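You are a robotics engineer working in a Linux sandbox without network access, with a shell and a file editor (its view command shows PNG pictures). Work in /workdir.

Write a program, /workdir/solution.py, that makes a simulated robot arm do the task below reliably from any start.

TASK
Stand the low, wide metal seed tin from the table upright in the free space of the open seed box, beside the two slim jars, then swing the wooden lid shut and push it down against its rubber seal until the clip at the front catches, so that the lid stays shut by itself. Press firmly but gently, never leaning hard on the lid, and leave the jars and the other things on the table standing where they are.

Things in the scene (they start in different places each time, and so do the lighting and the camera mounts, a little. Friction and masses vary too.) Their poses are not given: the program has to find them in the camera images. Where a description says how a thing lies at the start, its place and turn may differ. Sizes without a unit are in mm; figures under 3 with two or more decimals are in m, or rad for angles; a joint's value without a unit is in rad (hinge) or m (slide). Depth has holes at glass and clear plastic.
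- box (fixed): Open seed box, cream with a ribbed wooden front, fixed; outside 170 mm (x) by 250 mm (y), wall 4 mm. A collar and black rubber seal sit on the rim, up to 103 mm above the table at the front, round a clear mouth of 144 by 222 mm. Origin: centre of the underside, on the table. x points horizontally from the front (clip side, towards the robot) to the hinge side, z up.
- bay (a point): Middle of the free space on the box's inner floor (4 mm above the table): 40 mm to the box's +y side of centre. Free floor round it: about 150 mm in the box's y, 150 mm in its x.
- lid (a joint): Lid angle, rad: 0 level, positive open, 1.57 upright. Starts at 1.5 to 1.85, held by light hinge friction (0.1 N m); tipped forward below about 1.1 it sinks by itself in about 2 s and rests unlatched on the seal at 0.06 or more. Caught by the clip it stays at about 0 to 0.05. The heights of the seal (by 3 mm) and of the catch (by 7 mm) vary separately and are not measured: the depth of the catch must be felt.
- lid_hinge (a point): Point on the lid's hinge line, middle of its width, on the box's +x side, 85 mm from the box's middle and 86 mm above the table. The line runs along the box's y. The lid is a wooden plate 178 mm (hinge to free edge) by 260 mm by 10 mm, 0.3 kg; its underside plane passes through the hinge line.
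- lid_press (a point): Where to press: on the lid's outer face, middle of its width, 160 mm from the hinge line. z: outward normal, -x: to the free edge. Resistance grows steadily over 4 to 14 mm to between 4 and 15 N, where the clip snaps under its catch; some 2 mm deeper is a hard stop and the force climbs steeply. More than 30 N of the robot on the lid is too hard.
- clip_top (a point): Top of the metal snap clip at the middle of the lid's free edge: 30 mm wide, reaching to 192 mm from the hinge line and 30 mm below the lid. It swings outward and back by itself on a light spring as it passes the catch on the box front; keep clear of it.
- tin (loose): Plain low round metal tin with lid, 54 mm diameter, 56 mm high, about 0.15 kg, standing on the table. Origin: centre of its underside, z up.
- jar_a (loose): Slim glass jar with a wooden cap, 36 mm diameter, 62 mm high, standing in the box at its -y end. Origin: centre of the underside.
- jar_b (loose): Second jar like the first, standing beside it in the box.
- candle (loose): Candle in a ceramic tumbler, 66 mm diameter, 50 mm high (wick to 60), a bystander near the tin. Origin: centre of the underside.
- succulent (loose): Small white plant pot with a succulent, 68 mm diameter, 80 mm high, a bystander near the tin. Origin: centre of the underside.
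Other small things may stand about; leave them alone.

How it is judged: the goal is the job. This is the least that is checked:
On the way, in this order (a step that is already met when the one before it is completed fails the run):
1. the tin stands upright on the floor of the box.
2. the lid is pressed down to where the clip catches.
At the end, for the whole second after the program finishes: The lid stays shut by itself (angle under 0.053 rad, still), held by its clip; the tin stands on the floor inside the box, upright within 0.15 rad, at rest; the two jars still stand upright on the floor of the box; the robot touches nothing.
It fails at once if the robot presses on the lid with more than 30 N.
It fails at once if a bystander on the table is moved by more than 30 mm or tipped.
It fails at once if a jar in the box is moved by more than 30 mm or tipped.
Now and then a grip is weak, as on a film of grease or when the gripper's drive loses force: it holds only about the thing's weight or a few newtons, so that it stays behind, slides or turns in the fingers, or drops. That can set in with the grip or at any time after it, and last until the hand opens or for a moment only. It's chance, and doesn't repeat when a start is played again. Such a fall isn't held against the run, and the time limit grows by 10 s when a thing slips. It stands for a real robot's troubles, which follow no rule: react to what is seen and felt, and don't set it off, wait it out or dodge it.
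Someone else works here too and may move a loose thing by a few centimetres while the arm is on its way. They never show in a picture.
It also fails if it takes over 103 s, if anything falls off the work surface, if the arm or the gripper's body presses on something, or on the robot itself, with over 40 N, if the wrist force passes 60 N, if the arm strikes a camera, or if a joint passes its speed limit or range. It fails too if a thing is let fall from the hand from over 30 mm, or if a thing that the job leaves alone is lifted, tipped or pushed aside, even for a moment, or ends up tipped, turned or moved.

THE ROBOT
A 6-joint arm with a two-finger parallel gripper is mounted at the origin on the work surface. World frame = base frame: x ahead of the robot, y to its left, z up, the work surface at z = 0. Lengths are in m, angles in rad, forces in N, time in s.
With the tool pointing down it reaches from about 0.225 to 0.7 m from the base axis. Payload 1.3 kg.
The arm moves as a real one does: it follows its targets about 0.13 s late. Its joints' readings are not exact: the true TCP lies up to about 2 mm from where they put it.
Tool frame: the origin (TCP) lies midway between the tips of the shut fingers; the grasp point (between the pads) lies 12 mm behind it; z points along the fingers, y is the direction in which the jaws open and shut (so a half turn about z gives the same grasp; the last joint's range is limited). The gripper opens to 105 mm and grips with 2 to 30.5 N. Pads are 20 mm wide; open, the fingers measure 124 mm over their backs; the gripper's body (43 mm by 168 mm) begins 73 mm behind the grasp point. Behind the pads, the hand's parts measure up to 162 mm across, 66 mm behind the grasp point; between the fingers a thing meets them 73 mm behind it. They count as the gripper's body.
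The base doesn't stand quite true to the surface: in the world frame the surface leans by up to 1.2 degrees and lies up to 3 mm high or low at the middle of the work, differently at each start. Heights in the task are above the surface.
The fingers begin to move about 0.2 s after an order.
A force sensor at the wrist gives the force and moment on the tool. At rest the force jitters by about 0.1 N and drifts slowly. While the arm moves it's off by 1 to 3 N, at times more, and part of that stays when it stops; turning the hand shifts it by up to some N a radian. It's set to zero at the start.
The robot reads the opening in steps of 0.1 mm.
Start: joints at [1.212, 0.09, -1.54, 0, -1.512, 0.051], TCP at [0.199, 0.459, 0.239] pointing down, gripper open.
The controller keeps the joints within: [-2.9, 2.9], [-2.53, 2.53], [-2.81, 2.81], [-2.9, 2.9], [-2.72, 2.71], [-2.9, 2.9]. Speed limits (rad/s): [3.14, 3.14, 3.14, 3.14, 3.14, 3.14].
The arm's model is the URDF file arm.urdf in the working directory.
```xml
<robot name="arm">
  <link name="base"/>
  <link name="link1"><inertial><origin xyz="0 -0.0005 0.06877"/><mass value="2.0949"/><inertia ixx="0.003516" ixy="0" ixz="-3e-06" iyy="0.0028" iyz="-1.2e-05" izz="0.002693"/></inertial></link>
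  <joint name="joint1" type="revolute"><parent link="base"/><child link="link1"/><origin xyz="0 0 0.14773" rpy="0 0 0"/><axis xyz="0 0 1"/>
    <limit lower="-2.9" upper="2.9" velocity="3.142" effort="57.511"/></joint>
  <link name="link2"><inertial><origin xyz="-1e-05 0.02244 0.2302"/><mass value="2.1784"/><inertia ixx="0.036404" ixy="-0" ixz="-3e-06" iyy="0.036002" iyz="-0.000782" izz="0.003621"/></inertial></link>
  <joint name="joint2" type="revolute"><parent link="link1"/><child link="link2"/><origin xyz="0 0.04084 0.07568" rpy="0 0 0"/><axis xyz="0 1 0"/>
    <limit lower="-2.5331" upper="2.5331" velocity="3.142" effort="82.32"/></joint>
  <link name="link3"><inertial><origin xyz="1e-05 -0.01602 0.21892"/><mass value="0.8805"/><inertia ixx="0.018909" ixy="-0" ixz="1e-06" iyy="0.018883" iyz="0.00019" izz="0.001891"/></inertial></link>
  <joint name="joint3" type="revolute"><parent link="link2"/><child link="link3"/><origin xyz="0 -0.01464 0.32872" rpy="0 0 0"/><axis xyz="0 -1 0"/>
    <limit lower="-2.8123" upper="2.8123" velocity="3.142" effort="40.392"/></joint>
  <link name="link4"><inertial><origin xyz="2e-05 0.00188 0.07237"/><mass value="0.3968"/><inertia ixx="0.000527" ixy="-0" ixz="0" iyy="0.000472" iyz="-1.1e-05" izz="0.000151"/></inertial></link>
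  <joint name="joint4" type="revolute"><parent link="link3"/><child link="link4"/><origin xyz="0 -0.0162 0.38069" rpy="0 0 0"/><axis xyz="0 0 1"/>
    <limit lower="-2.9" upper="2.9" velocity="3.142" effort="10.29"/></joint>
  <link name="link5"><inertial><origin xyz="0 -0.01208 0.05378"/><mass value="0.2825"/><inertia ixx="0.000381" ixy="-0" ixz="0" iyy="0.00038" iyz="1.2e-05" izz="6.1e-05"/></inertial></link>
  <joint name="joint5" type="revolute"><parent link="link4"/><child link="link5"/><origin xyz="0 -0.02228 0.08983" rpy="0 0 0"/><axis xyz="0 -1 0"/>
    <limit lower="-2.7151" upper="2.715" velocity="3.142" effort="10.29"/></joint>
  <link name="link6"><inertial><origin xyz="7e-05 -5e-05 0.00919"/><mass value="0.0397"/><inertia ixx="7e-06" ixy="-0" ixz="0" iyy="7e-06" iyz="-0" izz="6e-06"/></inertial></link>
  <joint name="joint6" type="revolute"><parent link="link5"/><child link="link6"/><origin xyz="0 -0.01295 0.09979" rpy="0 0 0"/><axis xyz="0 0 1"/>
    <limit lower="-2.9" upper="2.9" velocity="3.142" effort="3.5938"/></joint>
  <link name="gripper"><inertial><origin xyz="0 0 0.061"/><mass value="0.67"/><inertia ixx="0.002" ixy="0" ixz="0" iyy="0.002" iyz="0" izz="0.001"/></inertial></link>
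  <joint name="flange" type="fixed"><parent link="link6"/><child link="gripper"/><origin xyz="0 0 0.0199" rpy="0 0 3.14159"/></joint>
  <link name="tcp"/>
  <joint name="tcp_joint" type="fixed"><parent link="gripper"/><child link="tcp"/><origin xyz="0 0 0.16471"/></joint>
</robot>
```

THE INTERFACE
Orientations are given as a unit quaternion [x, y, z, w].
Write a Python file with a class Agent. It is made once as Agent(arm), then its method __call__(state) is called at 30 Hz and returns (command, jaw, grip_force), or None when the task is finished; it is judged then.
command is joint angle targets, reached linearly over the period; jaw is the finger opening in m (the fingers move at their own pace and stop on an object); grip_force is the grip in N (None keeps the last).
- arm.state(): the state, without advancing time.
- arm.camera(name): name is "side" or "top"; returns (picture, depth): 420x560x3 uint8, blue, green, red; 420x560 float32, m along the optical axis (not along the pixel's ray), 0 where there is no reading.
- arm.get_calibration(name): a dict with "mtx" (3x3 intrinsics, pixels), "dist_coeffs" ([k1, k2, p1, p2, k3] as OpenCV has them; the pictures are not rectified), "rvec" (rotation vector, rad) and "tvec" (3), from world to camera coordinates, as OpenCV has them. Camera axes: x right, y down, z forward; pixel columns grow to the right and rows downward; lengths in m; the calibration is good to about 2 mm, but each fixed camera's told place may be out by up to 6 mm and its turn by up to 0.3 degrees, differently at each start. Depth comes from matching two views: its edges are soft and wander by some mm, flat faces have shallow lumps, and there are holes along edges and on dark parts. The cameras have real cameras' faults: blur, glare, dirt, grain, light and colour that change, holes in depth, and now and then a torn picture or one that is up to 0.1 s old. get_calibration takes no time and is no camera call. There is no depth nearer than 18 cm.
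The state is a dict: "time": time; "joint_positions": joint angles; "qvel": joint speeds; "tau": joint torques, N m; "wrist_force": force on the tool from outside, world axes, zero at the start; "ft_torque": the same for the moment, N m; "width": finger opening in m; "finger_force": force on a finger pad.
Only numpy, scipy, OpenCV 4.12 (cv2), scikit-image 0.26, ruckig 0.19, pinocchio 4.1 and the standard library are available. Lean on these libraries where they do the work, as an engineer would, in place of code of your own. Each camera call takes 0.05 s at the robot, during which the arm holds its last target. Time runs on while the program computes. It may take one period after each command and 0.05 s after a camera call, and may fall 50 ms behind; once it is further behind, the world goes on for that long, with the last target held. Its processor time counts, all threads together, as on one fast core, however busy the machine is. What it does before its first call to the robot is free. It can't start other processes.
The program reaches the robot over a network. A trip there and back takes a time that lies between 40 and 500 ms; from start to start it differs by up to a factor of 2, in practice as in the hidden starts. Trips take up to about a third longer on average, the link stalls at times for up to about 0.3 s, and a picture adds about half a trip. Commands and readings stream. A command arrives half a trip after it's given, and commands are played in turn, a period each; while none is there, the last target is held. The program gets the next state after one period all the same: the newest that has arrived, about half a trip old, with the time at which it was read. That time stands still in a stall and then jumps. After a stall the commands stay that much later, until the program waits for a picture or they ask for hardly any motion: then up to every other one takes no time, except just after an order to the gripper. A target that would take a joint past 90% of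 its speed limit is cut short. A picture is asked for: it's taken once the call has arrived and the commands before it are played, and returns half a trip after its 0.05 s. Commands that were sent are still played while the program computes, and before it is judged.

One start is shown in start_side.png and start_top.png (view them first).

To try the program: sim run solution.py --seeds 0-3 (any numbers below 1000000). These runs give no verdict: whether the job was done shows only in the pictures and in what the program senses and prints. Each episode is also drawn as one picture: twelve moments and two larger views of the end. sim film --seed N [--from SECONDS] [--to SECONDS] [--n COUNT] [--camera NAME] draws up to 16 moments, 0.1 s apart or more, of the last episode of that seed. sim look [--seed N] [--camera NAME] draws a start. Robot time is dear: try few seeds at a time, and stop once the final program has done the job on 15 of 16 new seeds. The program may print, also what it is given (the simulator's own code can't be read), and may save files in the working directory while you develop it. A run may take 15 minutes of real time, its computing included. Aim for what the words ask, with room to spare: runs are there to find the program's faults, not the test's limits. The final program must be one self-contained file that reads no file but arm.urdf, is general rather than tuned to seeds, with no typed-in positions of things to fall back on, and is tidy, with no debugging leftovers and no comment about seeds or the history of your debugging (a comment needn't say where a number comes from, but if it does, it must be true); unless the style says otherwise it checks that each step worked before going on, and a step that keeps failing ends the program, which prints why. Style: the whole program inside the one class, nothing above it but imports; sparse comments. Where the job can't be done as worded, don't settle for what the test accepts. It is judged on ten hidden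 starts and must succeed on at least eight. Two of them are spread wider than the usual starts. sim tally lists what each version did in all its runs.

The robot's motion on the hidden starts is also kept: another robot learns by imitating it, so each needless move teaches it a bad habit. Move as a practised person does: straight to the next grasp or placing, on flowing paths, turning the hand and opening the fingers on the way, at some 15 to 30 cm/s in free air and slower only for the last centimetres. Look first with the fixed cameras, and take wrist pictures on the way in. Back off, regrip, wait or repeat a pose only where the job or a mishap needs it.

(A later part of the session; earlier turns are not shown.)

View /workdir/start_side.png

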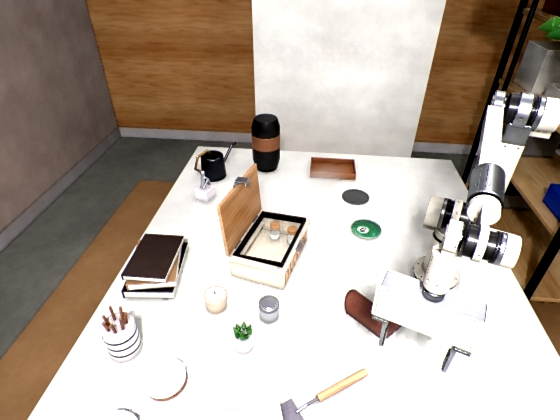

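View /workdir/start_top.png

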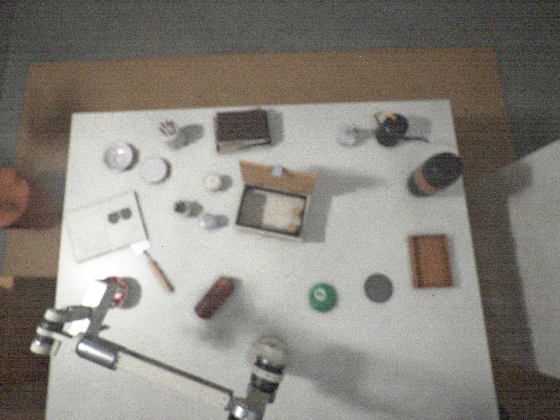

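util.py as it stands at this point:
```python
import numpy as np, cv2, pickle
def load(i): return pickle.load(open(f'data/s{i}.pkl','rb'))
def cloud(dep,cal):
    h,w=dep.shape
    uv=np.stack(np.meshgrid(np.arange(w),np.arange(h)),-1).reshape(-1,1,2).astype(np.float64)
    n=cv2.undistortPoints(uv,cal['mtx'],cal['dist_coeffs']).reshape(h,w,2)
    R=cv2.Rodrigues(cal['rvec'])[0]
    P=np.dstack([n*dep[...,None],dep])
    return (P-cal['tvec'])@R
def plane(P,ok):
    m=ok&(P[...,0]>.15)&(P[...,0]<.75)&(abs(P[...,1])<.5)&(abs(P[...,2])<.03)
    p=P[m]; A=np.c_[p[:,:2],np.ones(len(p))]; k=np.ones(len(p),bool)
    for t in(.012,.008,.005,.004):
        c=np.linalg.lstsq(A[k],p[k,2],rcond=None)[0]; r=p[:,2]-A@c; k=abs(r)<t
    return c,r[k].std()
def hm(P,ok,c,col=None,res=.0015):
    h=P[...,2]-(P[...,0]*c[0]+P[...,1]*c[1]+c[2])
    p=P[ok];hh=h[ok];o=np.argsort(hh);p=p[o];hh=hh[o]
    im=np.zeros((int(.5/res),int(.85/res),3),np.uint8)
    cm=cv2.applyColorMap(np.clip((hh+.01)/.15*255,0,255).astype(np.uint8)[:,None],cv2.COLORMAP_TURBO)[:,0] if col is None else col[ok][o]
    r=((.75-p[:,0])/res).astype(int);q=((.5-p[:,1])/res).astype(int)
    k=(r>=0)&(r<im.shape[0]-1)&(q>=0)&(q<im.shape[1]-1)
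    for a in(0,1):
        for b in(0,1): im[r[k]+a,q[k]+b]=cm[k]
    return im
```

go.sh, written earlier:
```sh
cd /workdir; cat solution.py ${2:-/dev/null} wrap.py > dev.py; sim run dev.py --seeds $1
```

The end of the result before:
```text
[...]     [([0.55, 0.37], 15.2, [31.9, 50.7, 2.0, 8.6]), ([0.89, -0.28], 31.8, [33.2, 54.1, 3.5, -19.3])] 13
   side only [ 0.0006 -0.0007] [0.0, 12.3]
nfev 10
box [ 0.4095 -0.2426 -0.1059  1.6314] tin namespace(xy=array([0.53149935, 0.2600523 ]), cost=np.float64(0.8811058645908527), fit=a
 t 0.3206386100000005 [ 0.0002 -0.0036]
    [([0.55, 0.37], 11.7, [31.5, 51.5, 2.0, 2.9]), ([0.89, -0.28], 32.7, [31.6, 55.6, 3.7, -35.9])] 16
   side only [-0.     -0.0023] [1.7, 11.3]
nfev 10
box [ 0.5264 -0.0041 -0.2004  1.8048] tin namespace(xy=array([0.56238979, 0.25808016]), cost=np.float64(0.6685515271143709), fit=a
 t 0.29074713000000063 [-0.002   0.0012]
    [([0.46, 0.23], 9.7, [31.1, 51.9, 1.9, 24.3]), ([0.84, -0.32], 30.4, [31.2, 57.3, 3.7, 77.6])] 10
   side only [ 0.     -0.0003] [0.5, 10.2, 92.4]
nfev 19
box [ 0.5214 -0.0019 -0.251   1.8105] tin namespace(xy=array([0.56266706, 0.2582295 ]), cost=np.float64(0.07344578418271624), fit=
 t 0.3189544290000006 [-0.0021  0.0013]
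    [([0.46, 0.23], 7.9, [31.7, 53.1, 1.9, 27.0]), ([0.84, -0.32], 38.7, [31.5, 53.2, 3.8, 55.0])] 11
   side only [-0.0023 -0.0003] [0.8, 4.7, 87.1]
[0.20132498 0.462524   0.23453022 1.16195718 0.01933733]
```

```bash
cd /workdir; python - <<'E'
from util import *
rows=[]
for i in (7,2):
  d=load(i);r=[]
  for n in('top','side'):
    for k in(1,):
      a,b=d[n][0][1],d[n][k][1];df=np.where((a>0)&(b>0),a-b,0)
      r.append(cv2.applyColorMap(np.clip(df*4000+128,0,255).astype('u1'),cv2.COLORMAP_JET))
  r.append(d['top'][1][0]);rows.append(np.hstack(r))
cv2.imwrite('pics/t.png',np.vstack(rows))
E
bash go.sh 0
```

View /workdir/pics/t.png

```text
seed 0: ran (30.43 s, 0.36 s of it while the program computed)
  peaks (forces smoothed over 0.04 s; joint_speed as a share of its limit): {'wrist_N': 26.8, 'joint_speed': 0.36}
  printed:
    nfev 18
    box [ 0.4629 -0.102  -0.3413  1.7769] tin namespace(xy=array([0.50798869, 0.15862357]), cost=np.float64(0.06723491057316411), fit=array([ 27.8,  56.1,   2. , -35.2]))
    yaw (np.float64(0.02199336639451172), np.float64(-0.3412745793742454), np.float64(0.070424597392751))
    relook [-0.001   0.0034]
    KEY 079553
seed 0 drawn, picture: /workdir/pics/film_9_0.png
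1 run
```

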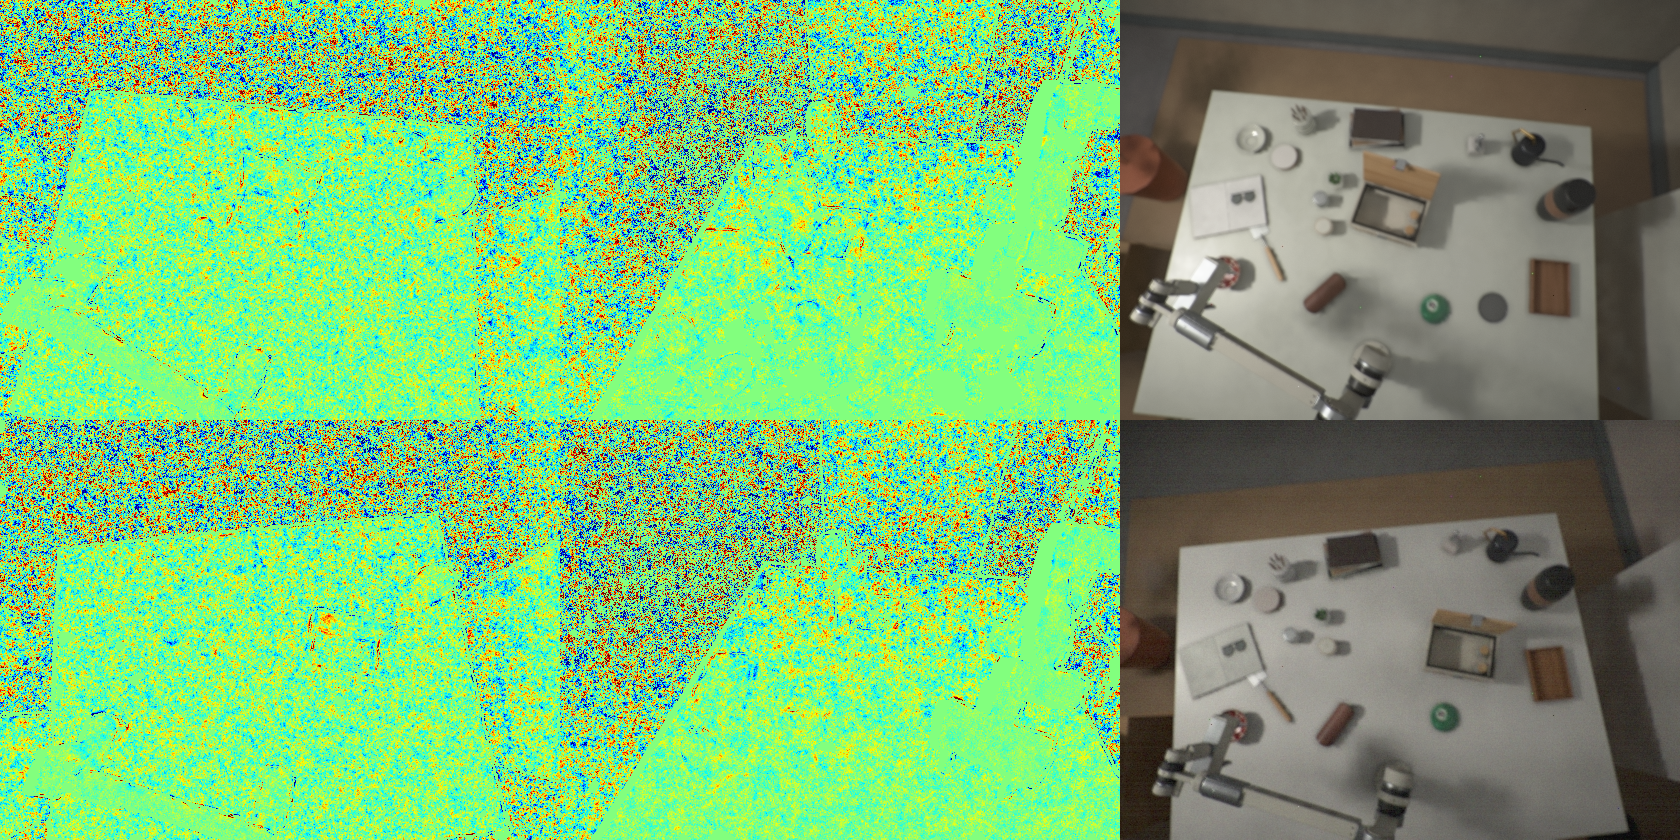

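View /workdir/pics/film_9_0.png

```bash
cd /workdir; cat > show.py <<'E'
import pickle,sys,numpy as np
d=pickle.load(open(f'data/r{sys.argv[1]}.pkl','rb'));t0,t1,k=float(sys.argv[2]),float(sys.argv[3]),int(sys.argv[4])
np.set_printoptions(suppress=True,linewidth=200)
for l in [l for l in d['log'] if t0<=l['time']<=t1][::k]:
    print('%.2f %-22s'%(l['time'],l['ph'][-22:]),(l['cmd'][:3]*1e3).round(1),((l['meas']-l['cmd'])[:3]*1e3).round(1),'F',l['wrist_force'].round(1),'w %.1f/%.0f ff %.1f'%(l['width']*1e3,l['jaw']*1e3,l['finger_force']))
E
python show.py 079553 0 31 4
```

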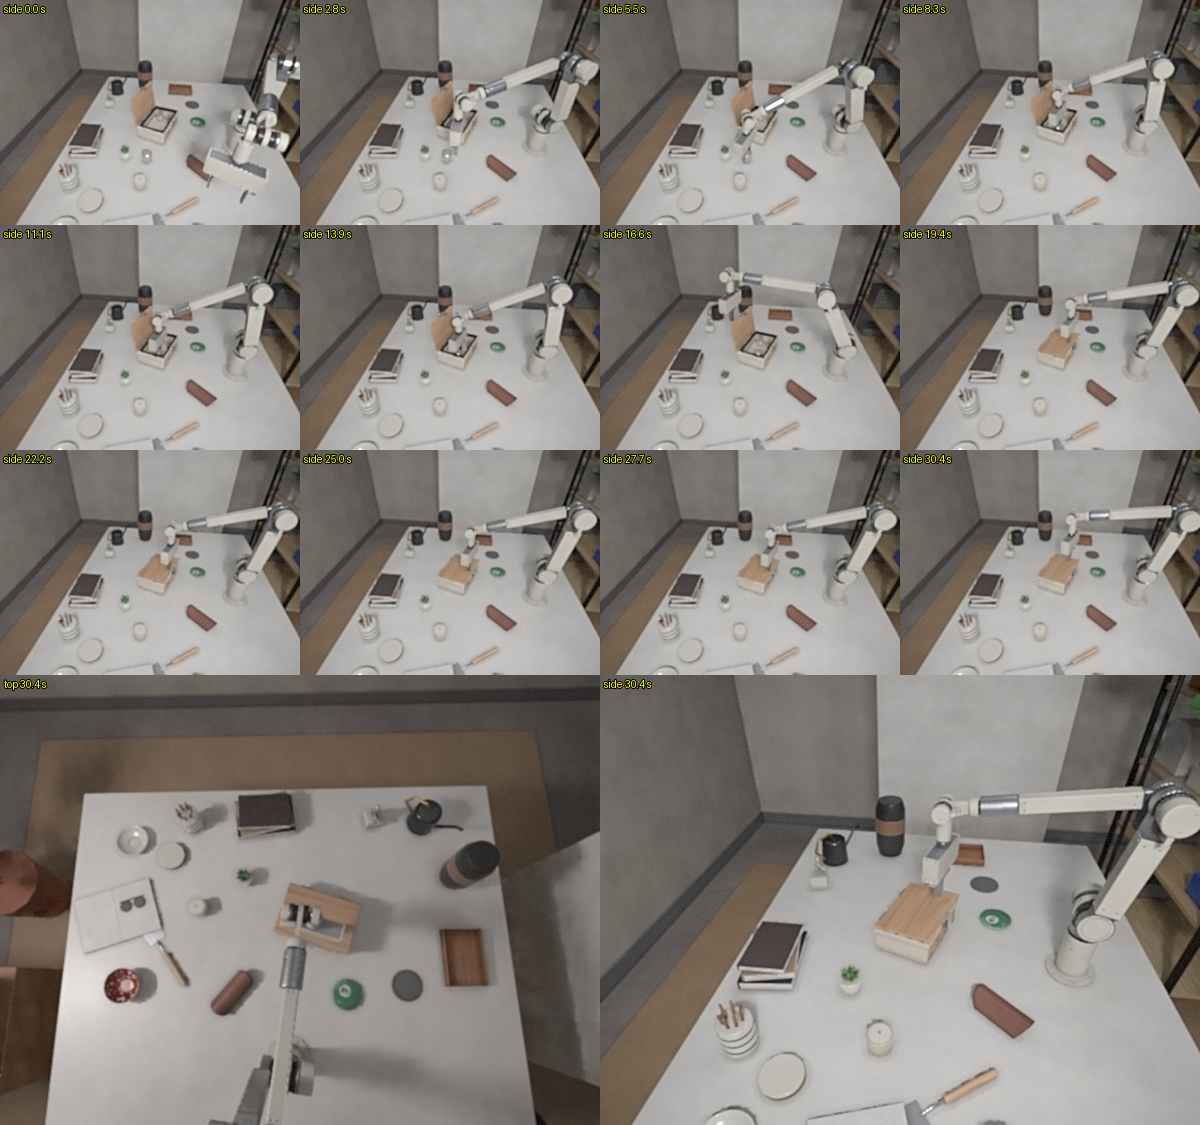

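```text
0.00 pick/move              [198.1 461.5 230.1] [-0.2  0.2  0. ] F [0. 0. 0.] w 105.1/92 ff 0.0
0.91 pick/move              [202.3 457.5 229. ] [-4.3  4.3  1.2] F [ 0.1 -0.1  0. ] w 105.1/92 ff 0.0
1.06 pick/move              [214.6 445.4 225.8] [-16.7  16.2   4.2] F [-0.1  0.3 -0.1] w 105.1/92 ff 0.0
1.18 pick/move              [234.5 425.9 220.6] [-33.   33.9  10.4] F [-0.1  0.2  0.3] w 95.4/92 ff 0.0
1.32 pick/move              [256.2 404.7 215. ] [-44.   44.5  13. ] F [-1.5  0.4 -0.4] w 92.2/92 ff 0.0
1.44 pick/move              [277.9 383.5 209.4] [-48.7  48.7  13.6] F [ 0.1 -1.  -0.3] w 92.0/92 ff 0.0
1.57 pick/move              [299.6 362.3 203.8] [-50.4  50.3  14.1] F [-0.3  0.1  0.1] w 92.0/92 ff 0.0
1.72 pick/move              [321.3 341.1 198.2] [-47.7  47.7  13.5] F [ 1.1  1.3 -0.1] w 92.0/92 ff 0.0
1.86 pick/move              [343.  319.9 192.6] [-46.3  46.3  13.2] F [ 1.9 -1.4 -0.3] w 92.0/92 ff 0.0
1.99 pick/move              [364.7 298.7 187. ] [-46.3  46.3  13.3] F [1.2 0.1 0.3] w 92.0/92 ff 0.0
2.12 pick/move              [386.4 277.5 181.4] [-46.3  46.3  14.7] F [ 0.3 -0.2  0.3] w 92.0/92 ff 0.0
2.25 pick/move              [408.1 256.3 175.8] [-47.4  47.8  17.3] F [ 1.8 -0.8  1.1] w 92.0/92 ff 0.0
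2.37 pick/move              [429.8 235.1 170.2] [-50.6  50.   17.5] F [ 0.8 -0.7 -0.2] w 92.0/92 ff 0.0
2.52 pick/move              [451.4 213.9 164.6] [-48.1  44.9  14.1] F [ 0.1 -1.5 -0.2] w 92.0/92 ff 0.0
2.66 pick/move              [473.1 192.7 159. ] [-48.1  45.   14.3] F [ 1.8 -1.3 -0.1] w 92.0/92 ff 0.0
2.79 pick/move              [492.6 173.7 154. ] [-46.   42.9  13.9] F [ 2.1 -1.2 -1.1] w 92.0/92 ff 0.0
2.92 pick/move              [504.3 162.2 151. ] [-36.1  33.3  11.4] F [ 3.  -2.1 -0.1] w 92.0/92 ff 0.0
3.03 pick/move              [507.9 158.7 150. ] [-23.3  20.8   8.1] F [ 2.3 -3.   1.6] w 92.0/92 ff 0.0
3.18 pick/wait              [508.  158.6 150. ] [-7.5  5.6  3.5] F [ 1.8 -2.8 -0.5] w 92.0/92 ff 0.0
3.57 pick/move              [508.  158.6 145.7] [-0.3  0.3  4.6] F [ 1.5 -2.3  0. ] w 92.0/92 ff 0.0
3.70 pick/move              [508.  158.6 128. ] [-0.1  0.4 22. ] F [ 1.4 -2.2  0.1] w 92.0/92 ff 0.0
3.83 pick/move              [508.  158.6 101.7] [ 2.1  1.2 46.2] F [ 2.1 -2.4  1.1] w 92.0/92 ff 0.0
3.95 pick/move              [508.  158.6  75.1] [ 2.4  1.  59.5] F [ 1.7 -1.7 -0. ] w 92.0/92 ff 0.0
4.09 pick/move              [508.  158.6  53.6] [ 1.4  0.3 54.9] F [ 1.9 -2.8  0.5] w 92.0/92 ff 0.0
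4.23 pick/move              [508.  158.6  39.1] [ 1.3 -0.2 41.4] F [ 1.6 -3.1  0.4] w 92.0/92 ff 0.0
4.36 pick/move              [508.  158.6  30.7] [ 0.9 -0.7 28.4] F [ 1.5 -2.3 -0.8] w 92.0/92 ff 0.0
4.50 pick/wait              [508.  158.6  30. ] [ 0.8 -1.  12. ] F [ 1.8 -2.2 -0.5] w 92.0/0 ff 0.0
4.62 pick/wait              [508.  158.6  30. ] [ 0.4 -1.3  2.6] F [ 2.  -2.7 -0.3] w 92.0/0 ff 0.0
4.76 pick/wait              [508.  158.6  30. ] [ 0.5 -0.8  0.4] F [ 1.6 -2.4  0. ] w 92.0/0 ff 0.0
4.89 pick/wait              [508.  158.6  30. ] [ 0.5 -0.3  0.4] F [ 1.7 -2.3  0. ] w 79.5/0 ff 0.0
5.03 pick/wait              [508.  158.6  30. ] [0.4 0.1 0.3] F [ 2.2 -0.5 -0.6] w 53.4/0 ff 25.0
5.17 pick/wait              [508.  158.6  30. ] [0.4 0.1 0.3] F [ 1.6 -2.7  0.6] w 53.2/0 ff 25.0
5.30 pick/wait              [508.  158.6  30. ] [0.3 0.1 0.2] F [ 1.8 -1.9  0.7] w 53.2/0 ff 14.4
5.43 pick/wait              [508.  158.6  30. ] [0.3 0.1 0.2] F [ 1.8 -1.8  0.8] w 53.2/0 ff 12.9
5.57 place/move             [508.  158.6  34.3] [ 0.3  0.1 -4.1] F [ 1.8 -2.   0.9] w 53.2/0 ff 12.8
5.69 place/move             [508.  158.6  52.1] [  0.3   0.1 -21.8] F [ 1.8 -2.   0.9] w 53.2/0 ff 12.8
5.83 place/move             [508.  158.6  83.7] [ -1.9  -0.6 -53.4] F [ 2.2 -2.5 -1.7] w 53.2/0 ff 12.8
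5.97 place/move             [508.  158.6 120.5] [ -5.5  -1.6 -77. ] F [ 2.7 -2.3 -1.7] w 53.1/0 ff 25.0
6.09 place/move             [509.3 153.  147.3] [ -5.5   4.9 -75.2] F [ 2.2 -1.6 -2.4] w 53.1/0 ff 25.0
6.23 place/move             [513.9 132.1 157.5] [ -8.9  26.9 -47. ] F [ 0.5 -2.7 -1.4] w 53.1/0 ff 25.0
6.37 place/move             [516.8  97.2 158. ] [ -9.7  57.6 -19. ] F [ 1.  -1.9 -1.4] w 53.1/0 ff 25.0
6.50 place/move             [508.1  61.  158. ] [ 3.7 74.3 -5.8] F [ 0.4 -1.7 -1.9] w 53.1/0 ff 25.0
6.63 place/move             [495.6  25.8 158. ] [20.7 76.9 -1.5] F [ 2.2 -2.  -1.7] w 53.1/0 ff 25.0
6.76 place/move             [483.1  -9.3 157.9] [26.4 78.  -1.2] F [ 1.9 -2.7 -1.6] w 53.1/0 ff 25.0
6.90 place/move             [472.1 -40.2 151.5] [24.8 71.2  5.3] F [ 1.1 -2.1 -0.3] w 53.1/0 ff 25.0
7.01 place/move             [466.2 -56.9 130. ] [20.8 59.3 26.9] F [ 1.4 -2.4 -1. ] w 53.1/0 ff 25.0
7.15 place/move             [465.  -60.3  94.7] [10.6 29.  58.1] F [ 2.1 -1.8  0. ] w 53.1/0 ff 25.0
7.30 place/move             [465.  -60.3  64.1] [ 3.8  7.6 70.6] F [ 1.2 -2.8 -1.2] w 53.1/0 ff 25.0
7.42 place/move             [465.  -60.3  47.6] [ 2.3  1.7 59.3] F [ 0.7 -1.8 -1.1] w 53.1/0 ff 25.0
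7.57 place/move             [465.  -60.3  44. ] [ 0.8  0.8 28.7] F [ 1.9 -1.8 -3.3] w 53.1/0 ff 25.0
7.69 place/wait             [465.  -60.3  44. ] [ 0.4  0.6 10.2] F [ 1.1 -1.9 -2.2] w 53.1/0 ff 25.0
7.83 place/wait             [465.  -60.3  44. ] [0.5 0.5 2.6] F [ 1.7 -2.1 -2. ] w 53.1/0 ff 25.0
7.95 place/press            [465.  -60.3  43.8] [0.8 0.4 1.7] F [ 1.7 -2.1 -1.8] w 53.1/0 ff 25.0
8.10 place/press            [465.  -60.3  43.5] [0.6 0.2 1.3] F [ 1.8 -2.  -1.6] w 53.1/0 ff 25.0
8.23 place/press            [465.  -60.3  43.3] [0.3 0.1 0.9] F [ 1.7 -2.2 -1.6] w 53.1/0 ff 25.0
8.37 place/press            [465.  -60.3  43. ] [0.1 0.  0.7] F [ 1.6 -2.4 -1.8] w 53.1/0 ff 25.0
8.50 place/press            [465.  -60.3  42.8] [ 0.  -0.   0.6] F [ 1.8 -2.2 -1.8] w 53.1/0 ff 25.0
8.62 place/press            [465.  -60.3  42.5] [ 0.  -0.   0.6] F [ 1.7 -2.4 -1.9] w 53.1/0 ff 25.0
8.75 place/press            [465.  -60.3  42.3] [ 0.  -0.   0.6] F [ 1.7 -2.2 -1.8] w 53.1/0 ff 25.0
8.88 place/press            [465.  -60.3  42. ] [ 0.  -0.   0.6] F [ 1.6 -2.2 -1.9] w 53.1/0 ff 25.0
9.03 place/press            [465.  -60.3  41.7] [-0.  -0.   0.5] F [ 1.7 -2.3 -1.7] w 53.1/0 ff 25.0
9.16 place/press            [465.  -60.3  41.5] [-0.  -0.   0.5] F [ 1.7 -2.2 -1.8] w 53.1/0 ff 25.0
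9.29 place/press            [465.  -60.3  41.2] [-0.  -0.   0.5] F [ 1.8 -2.3 -1.9] w 53.1/0 ff 25.0
9.43 place/press            [465.  -60.3  41. ] [ 0.  -0.   0.5] F [ 1.7 -2.3 -1.7] w 53.1/0 ff 25.0
9.56 place/press            [465.  -60.3  40.7] [-0.  -0.   0.6] F [ 1.8 -2.2 -1.8] w 53.1/0 ff 25.0
9.68 place/press            [465.  -60.3  40.4] [-0.  -0.   0.6] F [ 1.7 -2.3 -1.8] w 53.1/0 ff 25.0
9.83 place/press            [465.  -60.3  40.2] [-0.  -0.   0.5] F [ 1.6 -2.4 -1.7] w 53.1/0 ff 25.0
9.96 place/press            [465.  -60.3  39.9] [-0.  -0.1  0.5] F [ 1.6 -2.4 -1.8] w 53.1/0 ff 25.0
10.09 place/press            [465.  -60.3  39.7] [-0.  -0.1  0.5] F [ 1.6 -2.3 -1.7] w 53.1/0 ff 25.0
10.23 place/press            [465.  -60.3  39.4] [-0.  -0.1  0.5] F [ 1.5 -2.2 -1.7] w 53.1/0 ff 25.0
10.37 place/press            [465.  -60.3  39.1] [-0.  -0.1  0.5] F [ 1.6 -2.4 -1.8] w 53.1/0 ff 25.0
10.47 place/press            [465.  -60.3  38.9] [-0.  -0.1  0.6] F [ 1.8 -2.4 -1.7] w 53.1/0 ff 25.0
10.62 place/press            [465.  -60.3  38.6] [-0.  -0.1  0.6] F [ 1.7 -2.3 -1.7] w 53.1/0 ff 25.0
10.76 place/press            [465.  -60.3  38.4] [-0.  -0.1  0.6] F [ 1.6 -2.4 -1.6] w 53.1/0 ff 25.0
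10.89 place/press            [465.  -60.3  38.1] [-0.  -0.1  0.6] F [ 1.7 -2.3 -1.6] w 53.1/0 ff 25.0
11.03 place/press            [465.  -60.3  37.9] [-0.  -0.1  0.5] F [ 1.7 -2.3 -1.7] w 53.1/0 ff 25.0
11.17 place/press            [465.  -60.3  37.6] [-0.  -0.1  0.5] F [ 1.4 -2.2 -1.8] w 53.1/0 ff 25.0
11.28 place/press            [465.  -60.3  37.3] [-0.  -0.1  0.6] F [ 1.6 -2.3 -1.9] w 53.1/0 ff 25.0
11.43 place/press            [465.  -60.3  37.1] [-0.  -0.1  0.6] F [ 1.6 -2.1 -2. ] w 53.1/0 ff 25.0
11.53 place/press            [465.  -60.3  36.8] [-0.  -0.1  0.6] F [ 1.5 -2.3 -1.8] w 53.1/0 ff 25.0
11.69 place/press            [465.  -60.3  36.5] [-0.  -0.1  0.6] F [ 1.5 -2.3 -1.7] w 53.1/0 ff 25.0
11.82 place/press            [465.  -60.3  36.3] [-0.  -0.1  0.6] F [ 1.7 -2.2 -1.7] w 53.1/0 ff 25.0
11.97 place/press            [465.  -60.3  36. ] [-0.  -0.1  0.5] F [ 1.7 -2.2 -1.9] w 53.1/0 ff 25.0
12.10 place/press            [465.  -60.3  35.8] [-0.  -0.1  0.6] F [ 1.7 -2.3 -2. ] w 53.1/0 ff 25.0
12.21 place/press            [465.  -60.3  35.5] [-0.  -0.1  0.6] F [ 1.6 -2.3 -1.7] w 53.1/0 ff 25.0
12.35 place/press            [465.  -60.3  35.2] [-0.  -0.1  0.6] F [ 1.8 -2.1 -1.9] w 53.1/0 ff 25.0
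12.49 place/press            [465.  -60.3  35. ] [ 0.  -0.1  0.6] F [ 1.6 -2.1 -1.2] w 53.1/0 ff 25.0
12.62 place/press            [465.  -60.3  34.8] [ 0.1 -0.1  0.8] F [ 1.4 -2.2 -0.3] w 53.1/0 ff 25.0
12.76 place/press            [465.  -60.3  34.6] [ 0.2 -0.1  0.9] F [ 1.  -2.2  1. ] w 53.1/0 ff 25.0
12.90 place/press            [465.  -60.3  34.5] [ 0.4 -0.1  1. ] F [ 0.7 -2.1  2.4] w 53.1/0 ff 25.0
13.03 place/wait             [465.  -60.3  34.5] [ 0.5 -0.2  0.9] F [ 0.3 -2.3  3.8] w 53.1/0 ff 25.0
13.17 place/wait             [465.  -60.3  34.5] [ 0.5 -0.2  0.9] F [-0.  -2.1  5.1] w 53.1/0 ff 25.0
13.30 place/wait             [465.  -60.3  34.5] [ 0.6 -0.2  0.9] F [-0.2 -2.3  5.4] w 53.1/78 ff 25.0
13.43 place/wait             [465.  -60.3  34.5] [ 0.6 -0.2  0.9] F [-0.1 -2.2  5.6] w 53.1/78 ff 25.0
13.56 place/wait             [465.  -60.3  34.5] [ 0.6 -0.2  0.9] F [-0.2 -2.3  5.7] w 53.1/78 ff 25.0
13.70 place/wait             [465.  -60.3  34.5] [ 0.5 -0.2 -0. ] F [ 1.6 -2.3 -0.1] w 62.3/78 ff 0.0
13.82 place/wait             [465.  -60.3  34.5] [-0.1 -0.1 -0.8] F [ 1.8 -2.3  0. ] w 76.4/78 ff 0.0
13.97 shut_lid/move          [465.  -60.3  36.7] [-0.2 -0.1 -3. ] F [ 1.7 -2.2  0.1] w 77.9/78 ff 0.0
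14.10 shut_lid/move          [465.  -60.3  50.8] [ -0.1  -0.1 -17.1] F [ 1.7 -2.1  0.2] w 78.1/78 ff 0.0
14.23 shut_lid/move          [465.  -60.3  78.8] [ -1.4   0.  -45.1] F [ 1.7 -2.2 -0.3] w 78.1/78 ff 0.0
14.35 shut_lid/move          [465.  -60.3 105.7] [ -4.6   0.4 -65.2] F [ 1.6 -2.1 -1.1] w 78.1/78 ff 0.0
14.50 shut_lid/move          [465.  -60.3 118.3] [ -2.9   0.7 -48.9] F [ 2.1 -1.5  0.4] w 78.1/78 ff 0.0
14.63 shut_lid/move          [465.  -60.3 120.3] [ -1.3   1.  -23.2] F [ 1.8 -2.7  0. ] w 78.1/0 ff 0.0
14.77 shut_lid/move          [465.9 -60.2 127.4] [ -1.6   1.1 -14.4] F [ 1.7 -1.9  1. ] w 78.1/0 ff 0.0
14.90 shut_lid/move          [468.6 -59.9 148.5] [ -4.4   0.7 -30.5] F [ 1.4 -2.5 -0.4] w 78.1/0 ff 0.0
15.03 shut_lid/move          [473.  -59.3 182.5] [ -8.6  -0.2 -58.5] F [ 1.2 -2.6 -1.1] w 71.7/0 ff 0.0
15.16 shut_lid/move          [477.7 -58.8 219.5] [-10.6  -0.9 -76.8] F [ 0.7 -1.5 -0.8] w 44.1/0 ff 0.0
15.29 shut_lid/move          [483.5 -58.6 256.2] [-12.   -1.  -82.3] F [ 1.4 -1.5 -0.9] w 13.8/0 ff 0.0
15.43 shut_lid/move          [499.5 -62.7 282.9] [-22.6   3.  -69.8] F [ 2.3 -2.4 -0.5] w 0.7/0 ff 0.0
15.55 shut_lid/move          [528.6 -72.3 293.5] [-46.8  12.7 -45.6] F [ 1.  -3.3 -0.3] w 0.4/0 ff 0.0
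15.68 shut_lid/move          [563.7 -84.8 294. ] [-69.9  23.8 -15. ] F [ 2.5 -2.2  0.3] w 0.4/0 ff 0.0
15.83 shut_lid/move          [598. -97. 294.] [-74.2  26.8   3.9] F [ 2.3 -1.4  0.6] w 0.4/0 ff 0.0
15.97 shut_lid/move          [ 621.5 -105.3  287.5] [-64.1  23.3  12.8] F [ 1.5 -1.5 -0.7] w 0.4/0 ff 0.0
16.07 shut_lid/move          [ 629.5 -108.1  265.7] [-44.3  16.1  34.6] F [ 2.6 -2.7  0.6] w 0.4/0 ff 0.0
16.23 shut_lid/move          [ 629.7 -108.2  244.1] [-13.7   5.2  50.7] F [ 3.1 -2.8  0.2] w 0.4/0 ff 0.0
16.36 shut_lid/move          [ 629.7 -108.2  236.6] [-1.5  0.8 40.2] F [ 2.9 -3.4  0.4] w 0.4/0 ff 0.0
16.75 shut_lid/move          [ 628.8 -107.9  236.3] [ 1.1 -0.4  3.1] F [ 1.5 -2.1  0.1] w 0.4/0 ff 0.0
16.90 shut_lid/move          [ 619.  -104.4  237.4] [11.  -3.9  0.9] F [ 2.1 -2.2  0.2] w 0.4/0 ff 0.0
17.02 shut_lid/move          [598.1 -97.  239.8] [ 31.1 -11.2  -3.7] F [ 1.8 -2.4  0.9] w 0.4/0 ff 0.0
17.18 shut_lid/move          [575.6 -89.  242.3] [ 42.5 -17.  -10.2] F [ 2.1 -2.3  0.2] w 0.4/0 ff 0.0
17.30 shut_lid/move          [553.1 -81.  243. ] [ 47.6 -19.1  -7.9] F [ 3.2 -2.8  0.6] w 0.4/0 ff 1.2
17.44 shut_lid/move          [530.9 -73.1 238.7] [ 46.2 -18.6  -0.4] F [ 4.  -3.8 -2.5] w 0.4/0 ff 1.3
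17.56 shut_lid/move          [509.2 -66.9 230.8] [ 48.1 -17.8   7.5] F [ 3.7 -2.2 -3.6] w 0.4/0 ff 1.1
17.71 shut_lid/move          [487.7 -67.5 220.3] [45.6 -8.5 14.7] F [ 2.6 -3.4 -1.3] w 0.4/0 ff 0.9
17.81 shut_lid/move          [467.7 -69.8 207.3] [49.8 -1.1 23.1] F [ 4.2 -1.7  0.1] w 0.4/0 ff 0.9
17.98 shut_lid/move          [449.6 -72.7 191.8] [41.4  4.8 27.3] F [ 2.8 -0.1  1.4] w 0.4/0 ff 0.7
18.07 shut_lid/move          [433.  -75.9 174.8] [42.7  7.3 35.2] F [ 3.  -0.4  1.1] w 0.4/0 ff 0.6
18.23 shut_lid/move          [418.1 -79.6 156.4] [35.3  7.8 36.1] F [ 2.  -2.6  0.1] w 0.4/0 ff 0.5
18.38 shut_lid/move          [406.7 -81.4 137.5] [28.6  6.1 37.1] F [ 3.1 -1.2  1.8] w 0.4/0 ff 0.4
18.51 shut_lid/move          [402.5 -80.5 128. ] [18.2  1.9 29.2] F [ 1.9 -1.7  0.2] w 0.4/0 ff 0.3
18.63 shut_lid/wait          [402.1 -80.4 127.2] [ 9.1 -0.3 17. ] F [ 1.5 -1.7 -0.1] w 0.4/0 ff 0.0
18.77 shut_lid/wait          [402.1 -80.4 127.2] [ 2.1 -0.3  4.2] F [ 1.7 -2.3  0.4] w 0.4/0 ff 0.0
18.89 shut_lid/wait          [402.1 -80.4 127.2] [-0.2 -0.1 -0.2] F [ 1.8 -2.2 -0.1] w 0.4/0 ff 0.0
19.03 shut_lid/wait          [402.1 -80.4 127.2] [ 0.2 -0.1  0. ] F [ 1.7 -2.3  0.1] w 0.4/0 ff 0.0
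19.41 shut_lid/press         [402.1 -80.4 126.7] [ 0.  -0.1  0.5] F [ 1.6 -2.2  0.1] w 0.4/0 ff 0.0
19.55 shut_lid/press         [402.1 -80.4 126. ] [ 0.  -0.1  1.2] F [ 1.7 -2.3 -0.1] w 0.4/0 ff 0.0
19.68 shut_lid/press         [402.1 -80.4 125.4] [ 0.1 -0.1  1.6] F [ 1.7 -2.2 -0.1] w 0.4/0 ff 0.0
19.80 shut_lid/press         [402.1 -80.4 124.7] [ 0.1 -0.1  1.8] F [ 1.7 -2.   0.1] w 0.4/0 ff 0.0
19.93 shut_lid/press         [402.1 -80.4 124. ] [ 0.1 -0.1  2.1] F [ 1.7 -2.2  0. ] w 0.4/0 ff 0.0
20.08 shut_lid/press         [402.1 -80.4 123.4] [ 0.2 -0.1  2.3] F [ 1.6 -2.2 -0. ] w 0.4/0 ff 0.0
20.21 shut_lid/press         [402.1 -80.4 122.7] [ 0.3 -0.1  2.6] F [ 1.6 -2.1  0.2] w 0.4/0 ff 0.0
20.33 shut_lid/press         [402.1 -80.4 122. ] [ 0.3 -0.1  2.9] F [ 1.8 -2.2  0.2] w 0.4/0 ff 0.0
20.48 shut_lid/press         [402.1 -80.4 121.4] [ 0.2 -0.1  2.2] F [ 1.6 -2.3  0.1] w 0.4/0 ff 0.0
20.60 shut_lid/press         [402.1 -80.4 120.7] [ 0.  -0.1  1.8] F [ 2.  -2.3  0.1] w 0.4/0 ff 0.0
20.73 shut_lid/press         [402.1 -80.4 120. ] [ 0.  -0.1  1.6] F [ 1.6 -2.1 -0.1] w 0.4/0 ff 0.0
20.86 shut_lid/press         [402.1 -80.4 119.4] [-0.  -0.1  1.6] F [ 1.8 -2.3  0.3] w 0.4/0 ff 0.0
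21.01 shut_lid/press         [402.1 -80.4 118.7] [-0.  -0.1  1.5] F [ 1.5 -2.1  0.1] w 0.4/0 ff 0.0
21.14 shut_lid/press         [402.1 -80.4 118. ] [-0.  -0.1  1.4] F [ 1.6 -2.   0.3] w 0.4/0 ff 0.0
21.27 shut_lid/press         [402.1 -80.4 117.4] [-0.  -0.1  1.4] F [ 1.8 -2.   0.3] w 0.4/0 ff 0.0
21.42 shut_lid/press         [402.1 -80.4 116.7] [-0.  -0.1  1.4] F [ 1.6 -2.   0.3] w 0.4/0 ff 0.0
21.54 shut_lid/press         [402.1 -80.4 116. ] [-0.  -0.1  1.4] F [ 1.5 -2.1  0.2] w 0.4/0 ff 0.0
21.67 shut_lid/press         [402.1 -80.4 115.4] [-0.  -0.1  1.5] F [ 1.7 -2.  -0. ] w 0.4/0 ff 0.0
21.81 shut_lid/press         [402.1 -80.4 114.7] [-0.  -0.1  1.4] F [ 1.8 -2.   0. ] w 0.4/0 ff 0.0
21.93 shut_lid/press         [402.1 -80.4 114. ] [-0.  -0.2  1.5] F [ 1.8 -2.1  0.5] w 0.4/0 ff 0.0
22.08 shut_lid/press         [402.1 -80.4 113.4] [-0.  -0.2  1.4] F [ 1.7 -2.2  0.3] w 0.4/0 ff 0.0
22.15 shut_lid/press         [402.1 -80.4 112.7] [-0.  -0.2  1.8] F [ 1.6 -2.1 -0. ] w 0.4/0 ff 0.0
22.34 shut_lid/press         [402.1 -80.4 112. ] [-0.1 -0.2  1.5] F [ 1.8 -2.   0.1] w 0.4/0 ff 0.0
22.48 shut_lid/press         [402.1 -80.4 111.4] [-0.1 -0.2  2. ] F [ 1.9 -2.1  0.2] w 0.4/0 ff 0.0
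22.61 shut_lid/press         [402.1 -80.4 110.7] [ 0.  -0.2  2.3] F [ 1.4 -2.2  0.3] w 0.4/0 ff 0.0
22.73 shut_lid/press         [402.1 -80.4 110. ] [-0.  -0.2  2.3] F [ 1.5 -2.1  0.3] w 0.4/0 ff 0.0
22.88 shut_lid/press         [402.1 -80.4 109.4] [-0.  -0.1  2.2] F [ 1.8 -2.   0.1] w 0.4/0 ff 0.0
23.02 shut_lid/press         [402.1 -80.4 108.7] [-0.   0.   2.2] F [ 1.4 -2.1  0.6] w 0.4/0 ff 0.1
23.15 shut_lid/press         [402.1 -80.4 108. ] [-0.1  0.   2.3] F [ 1. -2.  1.] w 0.4/0 ff 0.4
23.27 shut_lid/press         [402.1 -80.4 107.4] [-0.1  0.   2.4] F [ 0.4 -1.8  1.5] w 0.4/0 ff 0.7
23.41 shut_lid/press         [402.1 -80.4 106.7] [-0.2  0.1  2.4] F [-0.3 -1.6  2.4] w 0.4/0 ff 1.0
23.52 shut_lid/press         [402.1 -80.4 106. ] [-0.2  0.1  2.5] F [-0.8 -1.2  2.9] w 0.4/0 ff 1.3
23.68 shut_lid/press         [402.1 -80.4 105.4] [-0.3  0.1  2.4] F [-2.2 -1.2  3.8] w 0.4/0 ff 1.7
23.81 shut_lid/press         [402.1 -80.4 104.7] [-0.4  0.1  2.3] F [-2.4 -0.7  4.5] w 0.4/0 ff 2.0
23.94 shut_lid/press         [402.1 -80.4 104. ] [-0.4  0.1  2.3] F [-3.  -0.4  5.3] w 0.4/0 ff 2.4
24.06 shut_lid/press         [402.1 -80.4 103.4] [-0.5  0.1  2.4] F [-3.8 -0.2  5.5] w 0.4/0 ff 2.6
24.06 shut_lid/press         [402.1 -80.4 102.7] [-0.5  0.1  3.1] F [-3.8 -0.2  5.5] w 0.4/0 ff 2.6
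24.33 shut_lid/press         [402.1 -80.4 102.1] [-0.6  0.2  2.4] F [-4.4 -0.3  6.8] w 0.4/0 ff 3.1
24.48 shut_lid/press         [402.1 -80.4 101.5] [-0.6  0.2  2.5] F [-4.8 -0.2  6.9] w 0.4/0 ff 3.2
24.61 shut_lid/press         [402.1 -80.4 101. ] [-0.7  0.2  2.5] F [-4.8  0.2  7.7] w 0.4/0 ff 3.6
24.73 shut_lid/press         [402.1 -80.4 100.4] [-0.7  0.2  2.7] F [-5.9  0.4  8.3] w 0.4/0 ff 3.9
24.88 shut_lid/press         [402.1 -80.4  99.9] [-0.8  0.3  2.6] F [-6.1  0.6  8.8] w 0.4/0 ff 4.1
25.02 shut_lid/press         [402.1 -80.4  99.4] [-0.8  0.3  2.6] F [-6.5  0.6  9.3] w 0.4/0 ff 4.4
25.12 shut_lid/press         [402.1 -80.4  99. ] [-0.9  0.3  2.7] F [-6.8  0.7  9.6] w 0.4/0 ff 4.6
25.28 shut_lid/press         [402.1 -80.4  98.6] [-0.9  0.3  2.7] F [-7.7  0.4 11.4] w 0.4/0 ff 5.4
25.41 shut_lid/press         [402.1 -80.4  98.2] [-0.9  0.3  3.1] F [-9.1  0.9 12.9] w 0.4/0 ff 6.3
25.54 shut_lid/press         [402.1 -80.4  98. ] [-0.9  0.3  3.3] F [-10.2   1.1  15.2] w 0.4/0 ff 7.3
25.68 shut_lid/press         [402.1 -80.4  97.8] [-0.9  0.3  3.4] F [-11.3   1.4  16.8] w 0.4/0 ff 8.2
25.78 shut_lid/press         [402.1 -80.4  97.7] [-0.9  0.3  3.5] F [-12.    1.7  18.1] w 0.4/0 ff 8.8
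25.78 shut_lid/press         [402.1 -80.4  97.6] [-0.9  0.3  3.6] F [-12.    1.7  18.1] w 0.4/0 ff 8.8
26.07 shut_lid/wait          [402.1 -80.4  97.6] [-0.8  0.3  3.6] F [-13.7   2.   20.7] w 0.4/0 ff 10.0
26.19 shut_lid/wait          [402.1 -80.4  97.6] [-0.8  0.3  3.6] F [-14.2   2.1  21. ] w 0.4/0 ff 10.2
26.35 shut_lid/wait          [402.1 -80.4  97.6] [-0.8  0.3  3.6] F [-14.2   2.1  21.3] w 0.4/0 ff 10.3
26.47 shut_lid/move          [402.1 -80.4  97.7] [-0.8  0.3  3.5] F [-14.1   2.1  21.3] w 0.4/0 ff 10.3
26.58 shut_lid/move          [402.1 -80.4  98.3] [-0.8  0.3  2.9] F [-14.4   2.2  21.3] w 0.4/0 ff 10.3
26.74 shut_lid/move          [402.1 -80.4  99. ] [-0.8  0.3  2.2] F [-14.3   2.2  21.3] w 0.4/0 ff 10.3
26.88 shut_lid/move          [402.1 -80.4  99.8] [-0.8  0.3  1.4] F [-14.2   2.1  21.3] w 0.4/0 ff 10.3
26.92 shut_lid/move          [402.1 -80.4 101.1] [-0.8  0.3  0.1] F [-14.2   2.1  21.3] w 0.4/0 ff 10.3
27.14 shut_lid/move          [402.1 -80.4 102.4] [-0.9  0.3 -1.2] F [-13.    1.7  20.2] w 0.4/0 ff 9.9
27.28 shut_lid/move          [402.1 -80.4 103.8] [-0.9  0.3 -2.6] F [-12.3   1.7  19.6] w 0.4/0 ff 9.5
27.42 shut_lid/move          [402.1 -80.4 105.3] [-0.9  0.3 -4. ] F [-9.4  1.1 17.5] w 0.4/0 ff 8.5
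27.55 shut_lid/move          [402.1 -80.4 109.6] [-0.9  0.3 -8.4] F [-6.1  0.4 14.2] w 0.4/0 ff 6.9
27.68 shut_lid/move          [402.1 -80.4 125. ] [ -0.9   0.3 -23.7] F [-3.  -0.3  9.3] w 0.4/0 ff 4.6
27.81 shut_lid/move          [402.1 -80.4 150.7] [ -0.9   0.3 -49. ] F [-1.  -1.   7.5] w 0.4/0 ff 3.6
27.93 shut_lid/move          [402.1 -80.4 171. ] [ -0.8   0.3 -67.8] F [ 0.7 -2.8  4.8] w 0.4/0 ff 2.6
28.07 shut_lid/move          [402.1 -80.4 177.4] [ -3.    0.7 -67.2] F [ 1.5 -2.3 -0.3] w 0.4/0 ff 0.0
28.21 shut_lid/wait          [402.1 -80.4 177.6] [ -1.5   0.9 -43.5] F [ 0.9 -1.2  0.1] w 0.4/0 ff 0.0
28.34 shut_lid/wait          [402.1 -80.4 177.6] [ -0.2   1.  -19.4] F [ 1.2 -1.5  0.3] w 0.4/0 ff 0.0
```

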